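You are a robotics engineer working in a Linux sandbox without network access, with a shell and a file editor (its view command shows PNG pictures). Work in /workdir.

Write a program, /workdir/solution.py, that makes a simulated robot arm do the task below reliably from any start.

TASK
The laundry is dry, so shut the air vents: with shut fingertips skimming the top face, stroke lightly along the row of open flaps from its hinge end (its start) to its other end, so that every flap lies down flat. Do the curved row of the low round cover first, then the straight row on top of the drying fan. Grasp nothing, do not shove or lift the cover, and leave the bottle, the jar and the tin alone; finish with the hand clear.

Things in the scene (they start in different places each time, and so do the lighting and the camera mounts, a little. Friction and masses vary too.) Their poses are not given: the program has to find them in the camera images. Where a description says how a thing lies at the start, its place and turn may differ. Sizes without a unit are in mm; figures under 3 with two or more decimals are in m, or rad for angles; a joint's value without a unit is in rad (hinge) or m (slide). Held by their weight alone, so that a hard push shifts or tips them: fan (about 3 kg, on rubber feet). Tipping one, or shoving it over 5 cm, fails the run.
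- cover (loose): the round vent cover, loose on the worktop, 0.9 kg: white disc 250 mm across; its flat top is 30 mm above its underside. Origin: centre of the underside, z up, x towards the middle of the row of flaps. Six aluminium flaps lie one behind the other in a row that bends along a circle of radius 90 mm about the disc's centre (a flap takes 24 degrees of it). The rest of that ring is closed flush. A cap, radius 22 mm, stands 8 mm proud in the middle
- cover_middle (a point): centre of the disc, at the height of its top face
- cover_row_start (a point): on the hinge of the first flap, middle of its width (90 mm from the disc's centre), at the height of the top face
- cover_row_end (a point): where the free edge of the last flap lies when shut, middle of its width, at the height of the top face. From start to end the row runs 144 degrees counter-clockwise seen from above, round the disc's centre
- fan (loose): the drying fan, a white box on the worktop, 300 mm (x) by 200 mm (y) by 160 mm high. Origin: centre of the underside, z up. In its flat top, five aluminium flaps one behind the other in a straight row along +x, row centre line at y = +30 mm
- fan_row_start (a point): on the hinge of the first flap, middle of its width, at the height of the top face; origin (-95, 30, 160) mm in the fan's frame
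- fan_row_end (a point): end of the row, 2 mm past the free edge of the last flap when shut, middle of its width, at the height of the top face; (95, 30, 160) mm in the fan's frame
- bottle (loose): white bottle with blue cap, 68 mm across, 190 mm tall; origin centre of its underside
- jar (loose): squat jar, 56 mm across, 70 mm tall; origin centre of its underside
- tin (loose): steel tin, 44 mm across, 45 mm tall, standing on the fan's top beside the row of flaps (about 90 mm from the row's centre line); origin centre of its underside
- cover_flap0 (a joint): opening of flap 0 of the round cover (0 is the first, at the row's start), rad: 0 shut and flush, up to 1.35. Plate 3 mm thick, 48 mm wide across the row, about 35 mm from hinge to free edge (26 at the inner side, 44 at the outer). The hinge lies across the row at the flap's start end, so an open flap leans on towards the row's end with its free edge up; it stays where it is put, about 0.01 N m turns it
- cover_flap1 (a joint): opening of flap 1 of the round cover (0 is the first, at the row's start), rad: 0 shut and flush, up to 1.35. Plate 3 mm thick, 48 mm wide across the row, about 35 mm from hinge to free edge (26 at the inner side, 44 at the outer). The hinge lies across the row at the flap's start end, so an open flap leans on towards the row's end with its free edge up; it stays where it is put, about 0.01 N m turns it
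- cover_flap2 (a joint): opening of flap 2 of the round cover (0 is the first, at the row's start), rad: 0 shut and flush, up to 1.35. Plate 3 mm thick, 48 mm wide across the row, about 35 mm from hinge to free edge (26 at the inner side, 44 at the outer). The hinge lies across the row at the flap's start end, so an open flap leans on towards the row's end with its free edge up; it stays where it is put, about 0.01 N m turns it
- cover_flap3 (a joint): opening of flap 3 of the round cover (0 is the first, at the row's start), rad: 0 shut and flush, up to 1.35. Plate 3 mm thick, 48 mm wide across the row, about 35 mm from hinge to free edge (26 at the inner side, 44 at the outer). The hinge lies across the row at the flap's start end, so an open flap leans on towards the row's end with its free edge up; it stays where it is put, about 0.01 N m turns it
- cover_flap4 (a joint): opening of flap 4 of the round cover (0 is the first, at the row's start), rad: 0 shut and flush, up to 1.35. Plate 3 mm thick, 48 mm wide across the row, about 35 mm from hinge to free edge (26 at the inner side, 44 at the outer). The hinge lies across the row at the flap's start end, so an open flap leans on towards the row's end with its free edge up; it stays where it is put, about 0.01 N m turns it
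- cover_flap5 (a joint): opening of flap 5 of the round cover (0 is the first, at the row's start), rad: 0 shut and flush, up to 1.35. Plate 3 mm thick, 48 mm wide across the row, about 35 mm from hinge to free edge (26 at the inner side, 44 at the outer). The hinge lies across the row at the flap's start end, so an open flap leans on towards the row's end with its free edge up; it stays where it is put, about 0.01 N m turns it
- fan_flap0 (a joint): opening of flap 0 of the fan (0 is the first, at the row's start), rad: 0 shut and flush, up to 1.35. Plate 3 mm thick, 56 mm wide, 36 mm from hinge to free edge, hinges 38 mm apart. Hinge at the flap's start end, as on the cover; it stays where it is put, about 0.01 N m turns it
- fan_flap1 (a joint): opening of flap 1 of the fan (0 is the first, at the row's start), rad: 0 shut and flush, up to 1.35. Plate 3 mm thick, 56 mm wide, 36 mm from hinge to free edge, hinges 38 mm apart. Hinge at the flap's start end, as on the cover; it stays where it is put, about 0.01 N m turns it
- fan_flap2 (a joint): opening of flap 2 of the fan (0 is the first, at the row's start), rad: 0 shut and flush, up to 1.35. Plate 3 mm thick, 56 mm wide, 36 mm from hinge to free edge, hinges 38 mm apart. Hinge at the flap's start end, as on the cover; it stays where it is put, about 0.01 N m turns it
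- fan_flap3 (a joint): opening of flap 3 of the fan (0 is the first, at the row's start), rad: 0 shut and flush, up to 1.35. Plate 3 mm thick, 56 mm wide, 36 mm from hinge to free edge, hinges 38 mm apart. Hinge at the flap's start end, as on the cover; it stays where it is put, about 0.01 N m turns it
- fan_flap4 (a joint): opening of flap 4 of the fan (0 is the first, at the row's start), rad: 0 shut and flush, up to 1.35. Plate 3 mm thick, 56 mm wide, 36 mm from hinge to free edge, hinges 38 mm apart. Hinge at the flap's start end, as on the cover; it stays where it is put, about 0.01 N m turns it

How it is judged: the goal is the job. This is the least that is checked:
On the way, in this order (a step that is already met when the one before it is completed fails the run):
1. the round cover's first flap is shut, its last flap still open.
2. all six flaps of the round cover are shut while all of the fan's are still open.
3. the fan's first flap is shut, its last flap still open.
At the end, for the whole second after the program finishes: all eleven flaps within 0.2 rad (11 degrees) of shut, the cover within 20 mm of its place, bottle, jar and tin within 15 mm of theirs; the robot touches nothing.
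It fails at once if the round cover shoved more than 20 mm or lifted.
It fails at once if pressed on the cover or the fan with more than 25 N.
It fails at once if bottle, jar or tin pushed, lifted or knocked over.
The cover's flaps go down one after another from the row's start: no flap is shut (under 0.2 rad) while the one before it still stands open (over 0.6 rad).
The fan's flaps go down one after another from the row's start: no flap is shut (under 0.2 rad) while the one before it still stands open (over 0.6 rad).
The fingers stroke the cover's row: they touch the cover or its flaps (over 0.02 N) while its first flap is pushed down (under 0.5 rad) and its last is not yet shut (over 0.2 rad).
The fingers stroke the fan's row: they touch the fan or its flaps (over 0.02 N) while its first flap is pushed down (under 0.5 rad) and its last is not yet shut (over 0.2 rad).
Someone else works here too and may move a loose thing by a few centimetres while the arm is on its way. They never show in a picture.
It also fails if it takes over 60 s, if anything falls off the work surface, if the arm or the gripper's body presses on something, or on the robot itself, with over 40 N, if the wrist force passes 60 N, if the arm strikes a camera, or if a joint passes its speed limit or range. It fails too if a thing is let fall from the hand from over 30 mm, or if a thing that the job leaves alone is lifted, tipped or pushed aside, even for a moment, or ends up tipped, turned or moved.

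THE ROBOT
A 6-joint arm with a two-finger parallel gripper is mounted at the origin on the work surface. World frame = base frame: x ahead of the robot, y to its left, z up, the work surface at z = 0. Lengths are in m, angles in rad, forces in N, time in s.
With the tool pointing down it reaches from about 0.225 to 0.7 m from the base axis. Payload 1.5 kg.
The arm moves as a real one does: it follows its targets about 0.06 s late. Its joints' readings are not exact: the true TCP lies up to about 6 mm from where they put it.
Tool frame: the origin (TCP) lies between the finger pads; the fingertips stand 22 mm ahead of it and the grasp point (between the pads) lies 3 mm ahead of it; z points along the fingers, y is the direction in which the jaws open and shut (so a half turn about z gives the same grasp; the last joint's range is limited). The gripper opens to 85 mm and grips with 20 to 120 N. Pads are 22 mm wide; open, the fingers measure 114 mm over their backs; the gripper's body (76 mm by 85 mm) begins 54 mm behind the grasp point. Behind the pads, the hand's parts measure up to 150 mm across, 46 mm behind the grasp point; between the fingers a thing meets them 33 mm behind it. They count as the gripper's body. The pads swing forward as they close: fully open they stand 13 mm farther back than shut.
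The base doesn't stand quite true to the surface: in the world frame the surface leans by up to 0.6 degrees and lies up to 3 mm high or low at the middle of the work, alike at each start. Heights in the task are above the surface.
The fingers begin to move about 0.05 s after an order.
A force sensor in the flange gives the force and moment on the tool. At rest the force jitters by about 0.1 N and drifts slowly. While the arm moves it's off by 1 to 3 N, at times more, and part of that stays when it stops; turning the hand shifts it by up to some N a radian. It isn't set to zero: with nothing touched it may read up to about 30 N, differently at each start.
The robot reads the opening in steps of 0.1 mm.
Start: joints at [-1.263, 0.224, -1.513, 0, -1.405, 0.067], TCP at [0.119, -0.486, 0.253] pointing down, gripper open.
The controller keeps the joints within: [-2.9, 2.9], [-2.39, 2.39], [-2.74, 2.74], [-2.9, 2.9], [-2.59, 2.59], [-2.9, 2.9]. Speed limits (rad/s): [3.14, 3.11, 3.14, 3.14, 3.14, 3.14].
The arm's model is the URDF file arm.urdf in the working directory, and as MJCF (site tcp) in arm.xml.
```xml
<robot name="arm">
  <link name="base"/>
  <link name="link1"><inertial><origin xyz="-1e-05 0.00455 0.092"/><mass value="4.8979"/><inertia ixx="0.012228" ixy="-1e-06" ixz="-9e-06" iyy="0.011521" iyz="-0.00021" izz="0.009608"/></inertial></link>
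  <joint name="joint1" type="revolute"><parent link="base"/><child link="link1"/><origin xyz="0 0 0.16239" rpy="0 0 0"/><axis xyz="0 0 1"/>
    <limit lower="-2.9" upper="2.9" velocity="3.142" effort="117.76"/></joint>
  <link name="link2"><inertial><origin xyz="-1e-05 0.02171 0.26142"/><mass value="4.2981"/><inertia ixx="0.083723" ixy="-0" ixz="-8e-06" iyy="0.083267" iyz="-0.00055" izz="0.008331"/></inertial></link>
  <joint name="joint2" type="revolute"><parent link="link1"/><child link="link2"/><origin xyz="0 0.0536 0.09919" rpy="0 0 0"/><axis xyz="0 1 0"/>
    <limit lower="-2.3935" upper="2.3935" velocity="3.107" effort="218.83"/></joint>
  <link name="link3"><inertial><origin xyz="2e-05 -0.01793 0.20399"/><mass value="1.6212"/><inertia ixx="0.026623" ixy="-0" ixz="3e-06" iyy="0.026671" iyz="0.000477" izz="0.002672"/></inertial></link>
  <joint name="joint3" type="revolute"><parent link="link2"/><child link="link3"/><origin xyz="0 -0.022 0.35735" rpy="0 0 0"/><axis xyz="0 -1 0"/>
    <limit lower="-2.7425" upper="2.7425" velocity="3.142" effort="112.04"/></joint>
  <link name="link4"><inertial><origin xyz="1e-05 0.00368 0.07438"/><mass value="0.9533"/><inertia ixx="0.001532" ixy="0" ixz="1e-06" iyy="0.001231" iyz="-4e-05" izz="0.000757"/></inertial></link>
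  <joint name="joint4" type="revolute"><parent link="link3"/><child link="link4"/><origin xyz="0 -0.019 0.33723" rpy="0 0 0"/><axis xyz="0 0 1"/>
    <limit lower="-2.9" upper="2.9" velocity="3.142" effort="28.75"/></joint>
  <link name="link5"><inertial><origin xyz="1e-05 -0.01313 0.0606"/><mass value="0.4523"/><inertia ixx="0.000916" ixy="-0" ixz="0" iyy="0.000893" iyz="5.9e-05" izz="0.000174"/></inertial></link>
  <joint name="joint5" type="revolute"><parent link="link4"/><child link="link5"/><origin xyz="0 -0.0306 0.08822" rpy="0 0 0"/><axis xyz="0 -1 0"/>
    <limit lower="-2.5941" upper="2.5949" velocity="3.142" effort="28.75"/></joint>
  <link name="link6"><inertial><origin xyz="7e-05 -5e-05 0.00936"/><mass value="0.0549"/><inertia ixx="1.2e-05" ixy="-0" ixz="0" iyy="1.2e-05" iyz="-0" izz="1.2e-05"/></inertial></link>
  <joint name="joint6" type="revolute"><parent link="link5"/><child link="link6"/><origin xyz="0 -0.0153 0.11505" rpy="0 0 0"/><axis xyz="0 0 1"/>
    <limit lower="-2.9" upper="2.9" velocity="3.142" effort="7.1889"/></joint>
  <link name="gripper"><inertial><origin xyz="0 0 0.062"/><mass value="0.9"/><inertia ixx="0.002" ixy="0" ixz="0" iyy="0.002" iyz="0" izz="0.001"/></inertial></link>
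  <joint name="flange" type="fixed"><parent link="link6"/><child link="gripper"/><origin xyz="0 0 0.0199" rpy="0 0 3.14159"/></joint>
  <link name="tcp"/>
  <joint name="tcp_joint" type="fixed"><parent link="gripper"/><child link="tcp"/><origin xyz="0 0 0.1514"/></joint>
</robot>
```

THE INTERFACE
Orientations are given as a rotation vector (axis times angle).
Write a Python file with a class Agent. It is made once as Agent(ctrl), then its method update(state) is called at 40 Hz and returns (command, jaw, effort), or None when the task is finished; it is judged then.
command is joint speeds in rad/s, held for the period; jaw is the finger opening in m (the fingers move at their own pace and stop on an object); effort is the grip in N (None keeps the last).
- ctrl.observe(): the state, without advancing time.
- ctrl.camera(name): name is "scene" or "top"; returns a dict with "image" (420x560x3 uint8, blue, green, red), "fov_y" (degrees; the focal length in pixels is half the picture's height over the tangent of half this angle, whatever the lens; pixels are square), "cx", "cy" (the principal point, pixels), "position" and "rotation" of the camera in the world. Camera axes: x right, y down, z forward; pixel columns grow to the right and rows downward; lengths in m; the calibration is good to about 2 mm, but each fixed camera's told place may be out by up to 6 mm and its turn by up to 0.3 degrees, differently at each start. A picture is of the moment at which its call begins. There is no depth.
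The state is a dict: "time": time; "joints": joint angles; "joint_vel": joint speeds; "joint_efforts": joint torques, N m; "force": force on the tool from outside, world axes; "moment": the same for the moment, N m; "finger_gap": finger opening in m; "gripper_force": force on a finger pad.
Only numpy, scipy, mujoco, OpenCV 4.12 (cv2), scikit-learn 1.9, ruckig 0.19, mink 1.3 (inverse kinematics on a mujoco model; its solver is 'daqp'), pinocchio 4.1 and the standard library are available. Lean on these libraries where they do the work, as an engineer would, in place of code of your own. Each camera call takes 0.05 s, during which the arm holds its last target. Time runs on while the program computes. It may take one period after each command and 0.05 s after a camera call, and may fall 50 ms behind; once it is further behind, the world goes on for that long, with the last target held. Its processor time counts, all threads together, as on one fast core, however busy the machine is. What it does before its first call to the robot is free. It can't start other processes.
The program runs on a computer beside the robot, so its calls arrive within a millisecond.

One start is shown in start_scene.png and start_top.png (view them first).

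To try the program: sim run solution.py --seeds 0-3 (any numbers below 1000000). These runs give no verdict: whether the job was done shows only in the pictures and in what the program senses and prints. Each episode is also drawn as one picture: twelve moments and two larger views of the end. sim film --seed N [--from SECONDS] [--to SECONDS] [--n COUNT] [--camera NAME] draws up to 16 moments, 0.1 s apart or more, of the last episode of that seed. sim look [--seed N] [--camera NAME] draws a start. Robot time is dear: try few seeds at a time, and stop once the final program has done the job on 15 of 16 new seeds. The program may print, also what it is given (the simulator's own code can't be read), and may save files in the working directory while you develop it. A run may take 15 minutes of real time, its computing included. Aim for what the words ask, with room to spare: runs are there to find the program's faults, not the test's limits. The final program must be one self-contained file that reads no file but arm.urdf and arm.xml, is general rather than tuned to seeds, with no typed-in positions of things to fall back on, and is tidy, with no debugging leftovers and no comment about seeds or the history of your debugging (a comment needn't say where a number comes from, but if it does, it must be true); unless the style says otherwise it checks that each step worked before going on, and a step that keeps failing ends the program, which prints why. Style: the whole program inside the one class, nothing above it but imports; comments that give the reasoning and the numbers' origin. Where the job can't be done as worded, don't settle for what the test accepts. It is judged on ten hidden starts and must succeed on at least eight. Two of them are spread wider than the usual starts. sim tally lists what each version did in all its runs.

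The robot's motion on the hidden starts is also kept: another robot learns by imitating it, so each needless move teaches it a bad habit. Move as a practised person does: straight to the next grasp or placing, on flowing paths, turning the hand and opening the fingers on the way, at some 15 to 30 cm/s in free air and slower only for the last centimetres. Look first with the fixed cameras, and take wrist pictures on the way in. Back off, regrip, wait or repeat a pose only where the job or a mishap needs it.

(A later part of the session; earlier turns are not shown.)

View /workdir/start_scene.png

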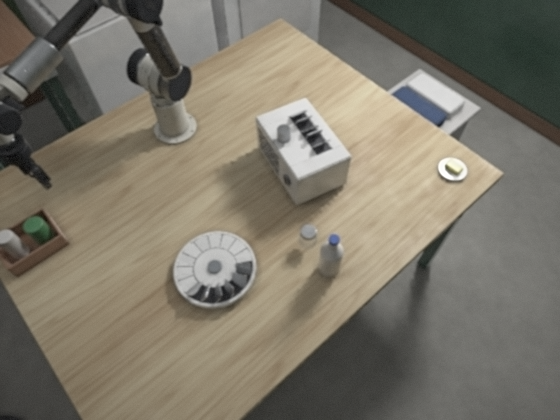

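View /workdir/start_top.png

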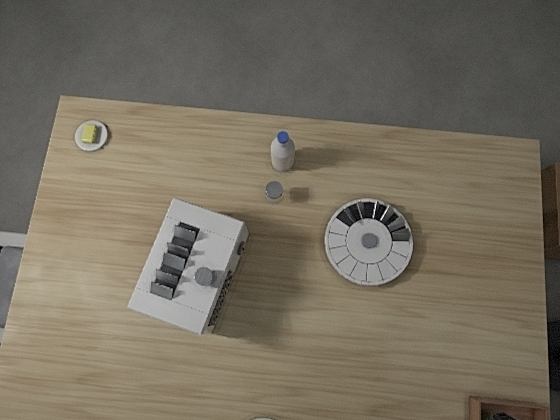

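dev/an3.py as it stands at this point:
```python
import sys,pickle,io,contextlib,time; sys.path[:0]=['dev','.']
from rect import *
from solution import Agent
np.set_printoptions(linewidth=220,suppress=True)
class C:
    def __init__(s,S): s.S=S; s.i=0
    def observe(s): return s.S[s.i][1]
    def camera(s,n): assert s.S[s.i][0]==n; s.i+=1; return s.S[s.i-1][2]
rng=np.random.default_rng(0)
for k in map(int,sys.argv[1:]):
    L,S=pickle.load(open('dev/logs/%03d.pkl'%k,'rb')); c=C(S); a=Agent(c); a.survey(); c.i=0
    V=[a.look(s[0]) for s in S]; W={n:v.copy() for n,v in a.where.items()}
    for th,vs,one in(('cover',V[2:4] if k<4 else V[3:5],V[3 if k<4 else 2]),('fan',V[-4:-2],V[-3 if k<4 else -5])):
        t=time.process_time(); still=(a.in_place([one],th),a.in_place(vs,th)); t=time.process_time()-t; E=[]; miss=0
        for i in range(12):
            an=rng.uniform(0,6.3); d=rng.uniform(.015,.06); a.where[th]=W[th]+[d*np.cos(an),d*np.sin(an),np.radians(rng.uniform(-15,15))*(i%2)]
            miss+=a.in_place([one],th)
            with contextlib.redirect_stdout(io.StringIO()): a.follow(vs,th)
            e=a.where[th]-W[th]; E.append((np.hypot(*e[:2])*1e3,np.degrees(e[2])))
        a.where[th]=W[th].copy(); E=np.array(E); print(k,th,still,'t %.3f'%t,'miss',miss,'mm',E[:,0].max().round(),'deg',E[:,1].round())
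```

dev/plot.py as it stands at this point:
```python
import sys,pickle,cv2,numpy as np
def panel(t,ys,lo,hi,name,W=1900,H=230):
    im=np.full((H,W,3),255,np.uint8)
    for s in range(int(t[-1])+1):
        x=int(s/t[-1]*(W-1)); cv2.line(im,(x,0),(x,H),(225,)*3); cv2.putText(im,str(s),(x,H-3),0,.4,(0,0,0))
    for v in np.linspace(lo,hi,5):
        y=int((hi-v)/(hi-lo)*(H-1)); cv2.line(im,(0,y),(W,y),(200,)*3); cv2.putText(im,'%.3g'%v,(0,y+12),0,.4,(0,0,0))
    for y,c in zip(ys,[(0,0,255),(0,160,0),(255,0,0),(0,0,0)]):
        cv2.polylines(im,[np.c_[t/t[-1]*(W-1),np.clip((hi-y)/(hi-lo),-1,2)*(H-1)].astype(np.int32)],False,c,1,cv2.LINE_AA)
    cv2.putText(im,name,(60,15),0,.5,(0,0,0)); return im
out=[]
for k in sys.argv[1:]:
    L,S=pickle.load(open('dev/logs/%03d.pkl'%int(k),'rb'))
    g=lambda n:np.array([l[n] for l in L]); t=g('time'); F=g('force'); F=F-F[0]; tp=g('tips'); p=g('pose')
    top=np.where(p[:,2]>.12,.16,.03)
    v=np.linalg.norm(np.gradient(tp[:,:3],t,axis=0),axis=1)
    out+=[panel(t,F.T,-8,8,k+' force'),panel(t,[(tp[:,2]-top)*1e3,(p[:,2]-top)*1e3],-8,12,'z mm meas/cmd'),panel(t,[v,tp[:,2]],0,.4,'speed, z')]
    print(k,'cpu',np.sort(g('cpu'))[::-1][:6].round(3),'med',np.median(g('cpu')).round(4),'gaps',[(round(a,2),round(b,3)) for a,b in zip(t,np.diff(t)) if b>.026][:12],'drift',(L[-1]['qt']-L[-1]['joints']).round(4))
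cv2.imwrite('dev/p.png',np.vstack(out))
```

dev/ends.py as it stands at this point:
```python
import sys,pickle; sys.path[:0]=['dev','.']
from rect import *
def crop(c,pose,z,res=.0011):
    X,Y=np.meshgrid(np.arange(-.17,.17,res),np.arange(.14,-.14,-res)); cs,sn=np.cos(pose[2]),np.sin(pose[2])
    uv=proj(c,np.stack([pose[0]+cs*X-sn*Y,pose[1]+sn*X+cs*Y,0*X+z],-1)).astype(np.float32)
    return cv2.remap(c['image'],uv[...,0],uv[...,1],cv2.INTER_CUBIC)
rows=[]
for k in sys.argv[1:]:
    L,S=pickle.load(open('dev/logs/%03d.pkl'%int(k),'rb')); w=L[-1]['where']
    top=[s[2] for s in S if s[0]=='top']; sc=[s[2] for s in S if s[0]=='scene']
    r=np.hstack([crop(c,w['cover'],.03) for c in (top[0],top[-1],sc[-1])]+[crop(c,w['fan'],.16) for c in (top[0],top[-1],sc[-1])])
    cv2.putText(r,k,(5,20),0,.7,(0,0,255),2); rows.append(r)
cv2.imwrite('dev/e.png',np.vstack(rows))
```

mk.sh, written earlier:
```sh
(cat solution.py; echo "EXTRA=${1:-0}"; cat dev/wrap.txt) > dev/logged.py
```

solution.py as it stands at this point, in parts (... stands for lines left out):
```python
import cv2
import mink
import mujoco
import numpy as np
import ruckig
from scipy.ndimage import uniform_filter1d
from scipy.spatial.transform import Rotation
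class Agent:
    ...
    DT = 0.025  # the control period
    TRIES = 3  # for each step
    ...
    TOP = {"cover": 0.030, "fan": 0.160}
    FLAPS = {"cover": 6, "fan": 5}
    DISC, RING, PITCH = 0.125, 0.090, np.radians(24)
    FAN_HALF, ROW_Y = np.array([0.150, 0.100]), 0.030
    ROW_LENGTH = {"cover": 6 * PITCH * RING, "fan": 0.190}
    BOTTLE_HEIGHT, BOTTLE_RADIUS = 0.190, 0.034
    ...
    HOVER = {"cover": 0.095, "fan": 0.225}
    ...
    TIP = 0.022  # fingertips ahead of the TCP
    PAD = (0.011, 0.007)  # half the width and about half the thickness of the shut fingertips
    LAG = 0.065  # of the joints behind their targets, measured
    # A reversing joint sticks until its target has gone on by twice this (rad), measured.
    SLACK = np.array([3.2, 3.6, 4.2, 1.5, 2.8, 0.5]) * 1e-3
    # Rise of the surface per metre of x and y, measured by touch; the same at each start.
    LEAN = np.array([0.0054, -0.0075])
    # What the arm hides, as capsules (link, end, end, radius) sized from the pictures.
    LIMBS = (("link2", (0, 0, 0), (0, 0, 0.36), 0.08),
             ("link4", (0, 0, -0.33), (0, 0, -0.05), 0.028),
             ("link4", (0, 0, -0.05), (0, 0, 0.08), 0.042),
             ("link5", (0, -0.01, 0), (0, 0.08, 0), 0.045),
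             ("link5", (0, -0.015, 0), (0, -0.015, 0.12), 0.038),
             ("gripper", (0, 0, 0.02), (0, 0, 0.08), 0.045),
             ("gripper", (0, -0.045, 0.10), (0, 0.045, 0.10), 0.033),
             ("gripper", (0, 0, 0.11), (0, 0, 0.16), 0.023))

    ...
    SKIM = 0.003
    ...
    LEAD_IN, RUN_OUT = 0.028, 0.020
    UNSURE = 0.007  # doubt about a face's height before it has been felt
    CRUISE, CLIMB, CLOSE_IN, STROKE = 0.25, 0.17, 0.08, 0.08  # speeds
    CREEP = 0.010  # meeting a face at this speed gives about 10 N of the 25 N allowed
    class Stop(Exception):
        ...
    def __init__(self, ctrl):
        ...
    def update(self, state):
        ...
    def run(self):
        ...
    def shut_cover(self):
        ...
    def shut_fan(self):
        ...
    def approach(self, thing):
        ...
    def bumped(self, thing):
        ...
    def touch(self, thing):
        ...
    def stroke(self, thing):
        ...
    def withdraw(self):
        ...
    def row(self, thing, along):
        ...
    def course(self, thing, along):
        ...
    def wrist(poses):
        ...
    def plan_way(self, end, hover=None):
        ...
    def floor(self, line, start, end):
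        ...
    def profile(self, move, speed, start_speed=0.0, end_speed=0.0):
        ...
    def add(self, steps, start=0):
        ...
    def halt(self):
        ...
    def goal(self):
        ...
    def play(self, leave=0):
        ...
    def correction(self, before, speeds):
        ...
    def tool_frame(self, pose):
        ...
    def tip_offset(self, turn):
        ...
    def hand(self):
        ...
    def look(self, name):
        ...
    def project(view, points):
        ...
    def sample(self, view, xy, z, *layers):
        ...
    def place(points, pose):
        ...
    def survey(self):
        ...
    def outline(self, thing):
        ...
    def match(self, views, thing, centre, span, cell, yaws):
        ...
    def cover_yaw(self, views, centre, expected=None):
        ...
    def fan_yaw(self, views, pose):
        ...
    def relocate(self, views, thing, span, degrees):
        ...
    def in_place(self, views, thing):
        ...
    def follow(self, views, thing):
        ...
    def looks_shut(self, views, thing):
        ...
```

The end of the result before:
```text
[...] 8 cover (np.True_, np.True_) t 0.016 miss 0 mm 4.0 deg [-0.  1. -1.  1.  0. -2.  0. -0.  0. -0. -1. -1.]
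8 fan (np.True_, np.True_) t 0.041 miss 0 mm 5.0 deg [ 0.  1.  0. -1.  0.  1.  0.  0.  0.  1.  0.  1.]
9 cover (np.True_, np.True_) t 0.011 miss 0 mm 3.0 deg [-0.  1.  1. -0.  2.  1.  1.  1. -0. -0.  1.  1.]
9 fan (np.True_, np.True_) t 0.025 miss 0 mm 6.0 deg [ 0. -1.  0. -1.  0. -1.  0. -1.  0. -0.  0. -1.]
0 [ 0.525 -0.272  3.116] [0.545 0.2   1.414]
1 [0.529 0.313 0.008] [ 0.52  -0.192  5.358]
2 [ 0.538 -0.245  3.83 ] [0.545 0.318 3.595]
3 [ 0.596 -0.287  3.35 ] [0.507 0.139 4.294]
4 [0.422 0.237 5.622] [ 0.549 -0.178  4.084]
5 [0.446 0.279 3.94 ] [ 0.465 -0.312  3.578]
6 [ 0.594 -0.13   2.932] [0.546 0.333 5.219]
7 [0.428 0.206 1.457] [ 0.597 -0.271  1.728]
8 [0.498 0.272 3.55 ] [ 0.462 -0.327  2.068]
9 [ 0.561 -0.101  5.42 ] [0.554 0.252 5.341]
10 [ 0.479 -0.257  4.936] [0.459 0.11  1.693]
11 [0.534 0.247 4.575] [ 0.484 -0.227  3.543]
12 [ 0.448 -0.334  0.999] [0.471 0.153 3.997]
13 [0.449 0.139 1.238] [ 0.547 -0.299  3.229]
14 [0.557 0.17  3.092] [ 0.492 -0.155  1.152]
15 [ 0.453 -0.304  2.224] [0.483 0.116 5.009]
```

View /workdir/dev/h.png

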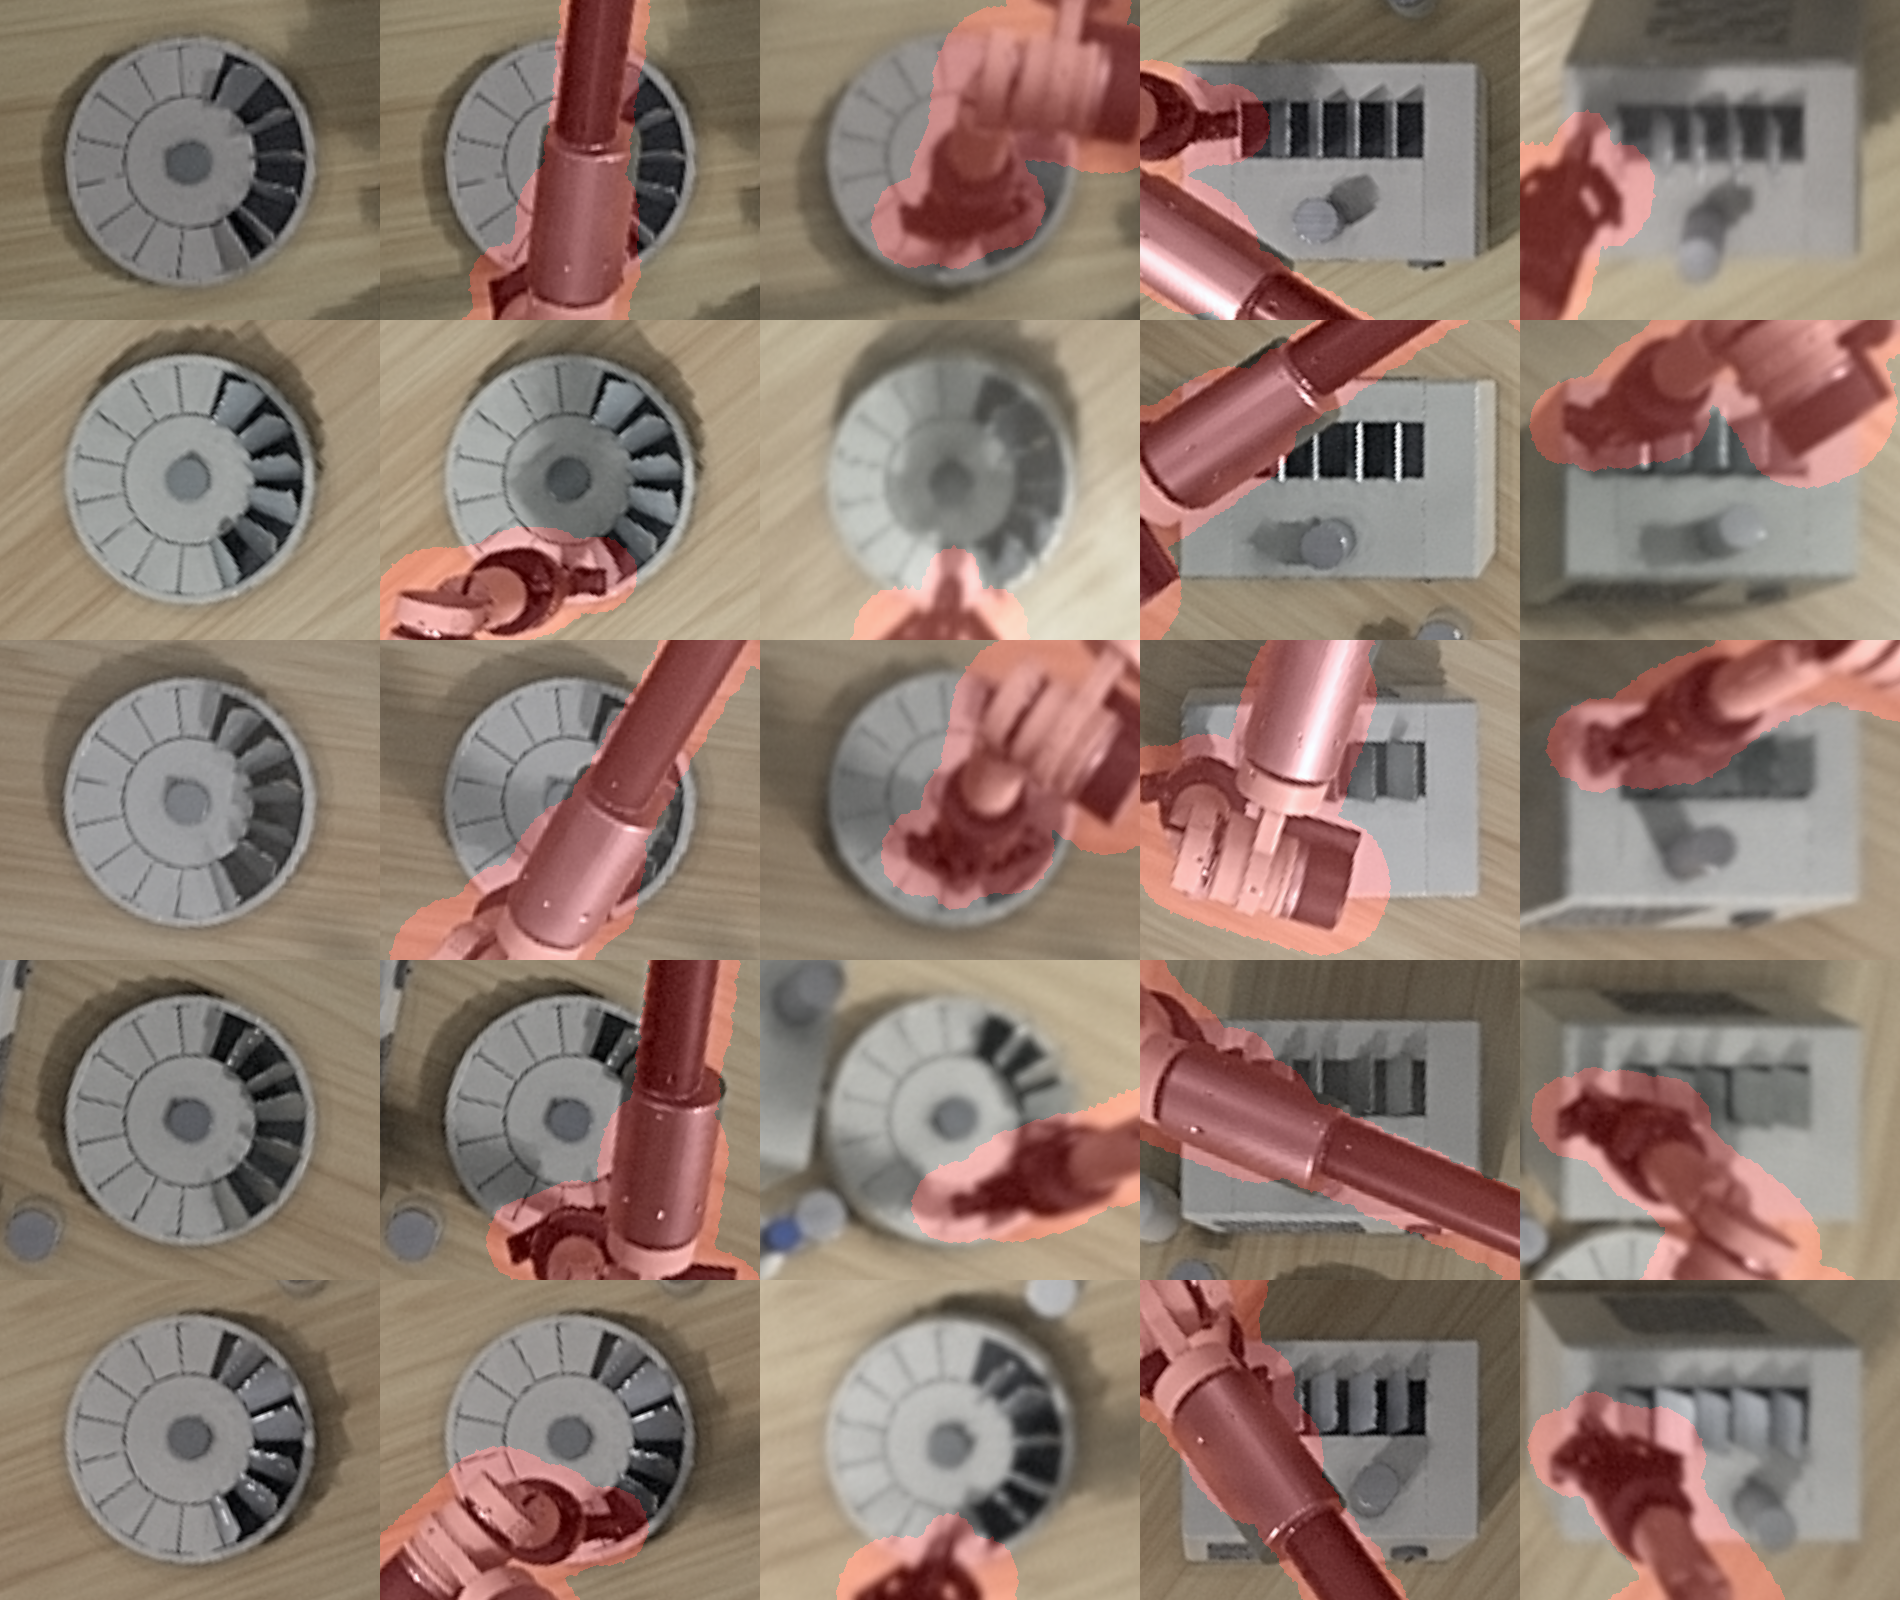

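```bash
cd /workdir; sed -i 's/("link4", (0, 0, -0.33), (0, 0, -0.05), 0.028)/("link4", (0, 0, -0.33), (0, 0, -0.08), 0.036)/; s/("link4", (0, 0, -0.05), (0, 0, 0.08), 0.042)/("link4", (0, 0, -0.08), (0, 0, 0.08), 0.048)/' solution.py
OMP_NUM_THREADS=1 python3 dev/an3.py 5 6 9; sh dev/mk.sh
(cat dev/logged.py; cat <<'E'
_L=Agent
class Agent(_L):
    def survey(s):
        super().survey(); print({k:v.round(3) for k,v in s.where.items()})
        s.where['cover']=s.where['cover']+[-.03,.018*np.sign(s.where['cover'][1]),.14]; s.where['fan']=s.where['fan']+[.025,.025,-.1]
E
) > dev/moved.py
(cat dev/logged.py; cat <<'E'
_L=Agent
class Agent(_L):
    done=()
    def stroke(s,th):
        if th not in s.done:
            s.done+=(th,); s.RUN_OUT=-.07
        r=yield from super().stroke(th)
        s.RUN_OUT=.02
        return r
E
) > dev/short.py
sim run dev/moved.py --seeds 30-31; sim run dev/short.py --seeds 32; python3 dev/plot.py 10 11; python3 dev/ends.py 10 11 12
```

View /workdir/dev/p.png

View /workdir/dev/e.png

```text
5 cover (np.True_, np.True_) t 0.018 miss 0 mm 3.0 deg [  0.   1.   1. -24.   0.  -0.  -1.  -0.   1.  -1.   0.   2.]
5 fan (np.True_, np.True_) t 0.048 miss 0 mm 4.0 deg [ 0.  1.  0. -0.  0.  1.  0.  1.  0. -1.  0. -1.]
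6 cover (np.True_, np.True_) t 0.012 miss 0 mm 3.0 deg [ 0.  1.  2.  0.  1.  1.  1. -0.  1.  0.  1.  1.]
6 fan (np.True_, np.True_) t 0.050 miss 0 mm 8.0 deg [-2. -1. -2. -1. -2. -2. -2. -0. -2. -0. -2. -1.]
9 cover (np.True_, np.True_) t 0.012 miss 0 mm 3.0 deg [-0.  1.  1.  1.  1.  1. -0.  2. -0.  2.  2.  2.]
9 fan (np.True_, np.True_) t 0.039 miss 0 mm 6.0 deg [ 0.  0.  0. -1.  0.  0.  0. -1.  0. -1.  0. -1.]
seed 30: ran (19.12 s)
  peaks (forces smoothed over 0.04 s; joint_speed as a share of its limit): {'wrist_N': 8.48, 'joint_speed': 0.64}
  printed:
    {'cover': array([ 0.439, -0.311,  4.442]), 'fan': array([0.48 , 0.152, 4.136]), 'bottle': array([0.775, 0.025])}
    the cover has moved 32 mm and -9 degrees
    stroked the cover's row at most 3.1 mm over its face
    the fan has moved 31 mm and 4 degrees
    cover: 6 of 6 flaps in view, 0 open
    stroked the fan's row at most 3.4 mm over its face
    fan: 5 of 5 flaps in view, 0 open
    done: both rows are shut
    log 11
seed 31: ran (20.85 s)
  peaks (forces smoothed over 0.04 s; joint_speed as a share of its limit): {'wrist_N': 5.13, 'joint_speed': 0.34}
  printed:
    {'cover': array([0.565, 0.21 , 0.493]), 'fan': array([ 0.523, -0.209,  4.503]), 'bottle': array([0.755, 0.01 ])}
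    the cover has moved 34 mm and -7 degrees
    stroked the cover's row at most 3.0 mm over its face
    the fan has moved 34 mm and 6 degrees
    cover: 6 of 6 flaps in view, 0 open
    stroked the fan's row at most 3.6 mm over its face
    fan: 5 of 5 flaps in view, 0 open
    done: both rows are shut
    log 10
seed 30 drawn, picture: /workdir/pics/film_28_30.png
seed 31 drawn, picture: /workdir/pics/film_28_31.png
2 run
seed 32: ran (39.5 s)
  peaks (forces smoothed over 0.04 s; joint_speed as a share of its limit): {'wrist_N': 5.93, 'joint_speed': 0.34}
  printed:
    stroked the cover's row at most 3.3 mm over its face
    cover: 6 of 6 flaps in view, 2 open
    stroked the cover's row at most 3.1 mm over its face
    cover: 6 of 6 flaps in view, 0 open
    stroked the fan's row at most 3.4 mm over its face
    fan: 5 of 5 flaps in view, 1 open
    stroked the fan's row at most 3.4 mm over its face
    fan: 5 of 5 flaps in view, 0 open
    done: both rows are shut
    log 12
seed 32 drawn, picture: /workdir/pics/film_29_32.png
1 run
10 cpu [0.136 0.077 0.05  0.046 0.042 0.041] med 0.0018 gaps [(np.float64(0.0), np.float64(0.125)), (np.float64(4.0), np.float64(0.125)), (np.float64(4.47), np.float64(0.075)), (np.float64(5.4), np.float64(0.125)), (np.float64(12.1), np.float64(0.125)), (np.float64(12.65), np.float64(0.075)), (np.float64(13.55), np.float64(0.125))] drift [ 0.001  -0.0005 -0.003   0.0002  0.0003  0.0003]
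11 cpu [0.143 0.074 0.061 0.049 0.039 0.039] med 0.0018 gaps [(np.float64(0.0), np.float64(0.125)), (np.float64(1.58), np.float64(0.125)), (np.float64(2.17), np.float64(0.075)), (np.float64(3.08), np.float64(0.125)), (np.float64(10.68), np.float64(0.125)), (np.float64(11.12), np.float64(0.075)), (np.float64(12.05), np.float64(0.125))] drift [ 0.0016 -0.0004 -0.0026 -0.0006 -0.0009  0.0005]
```

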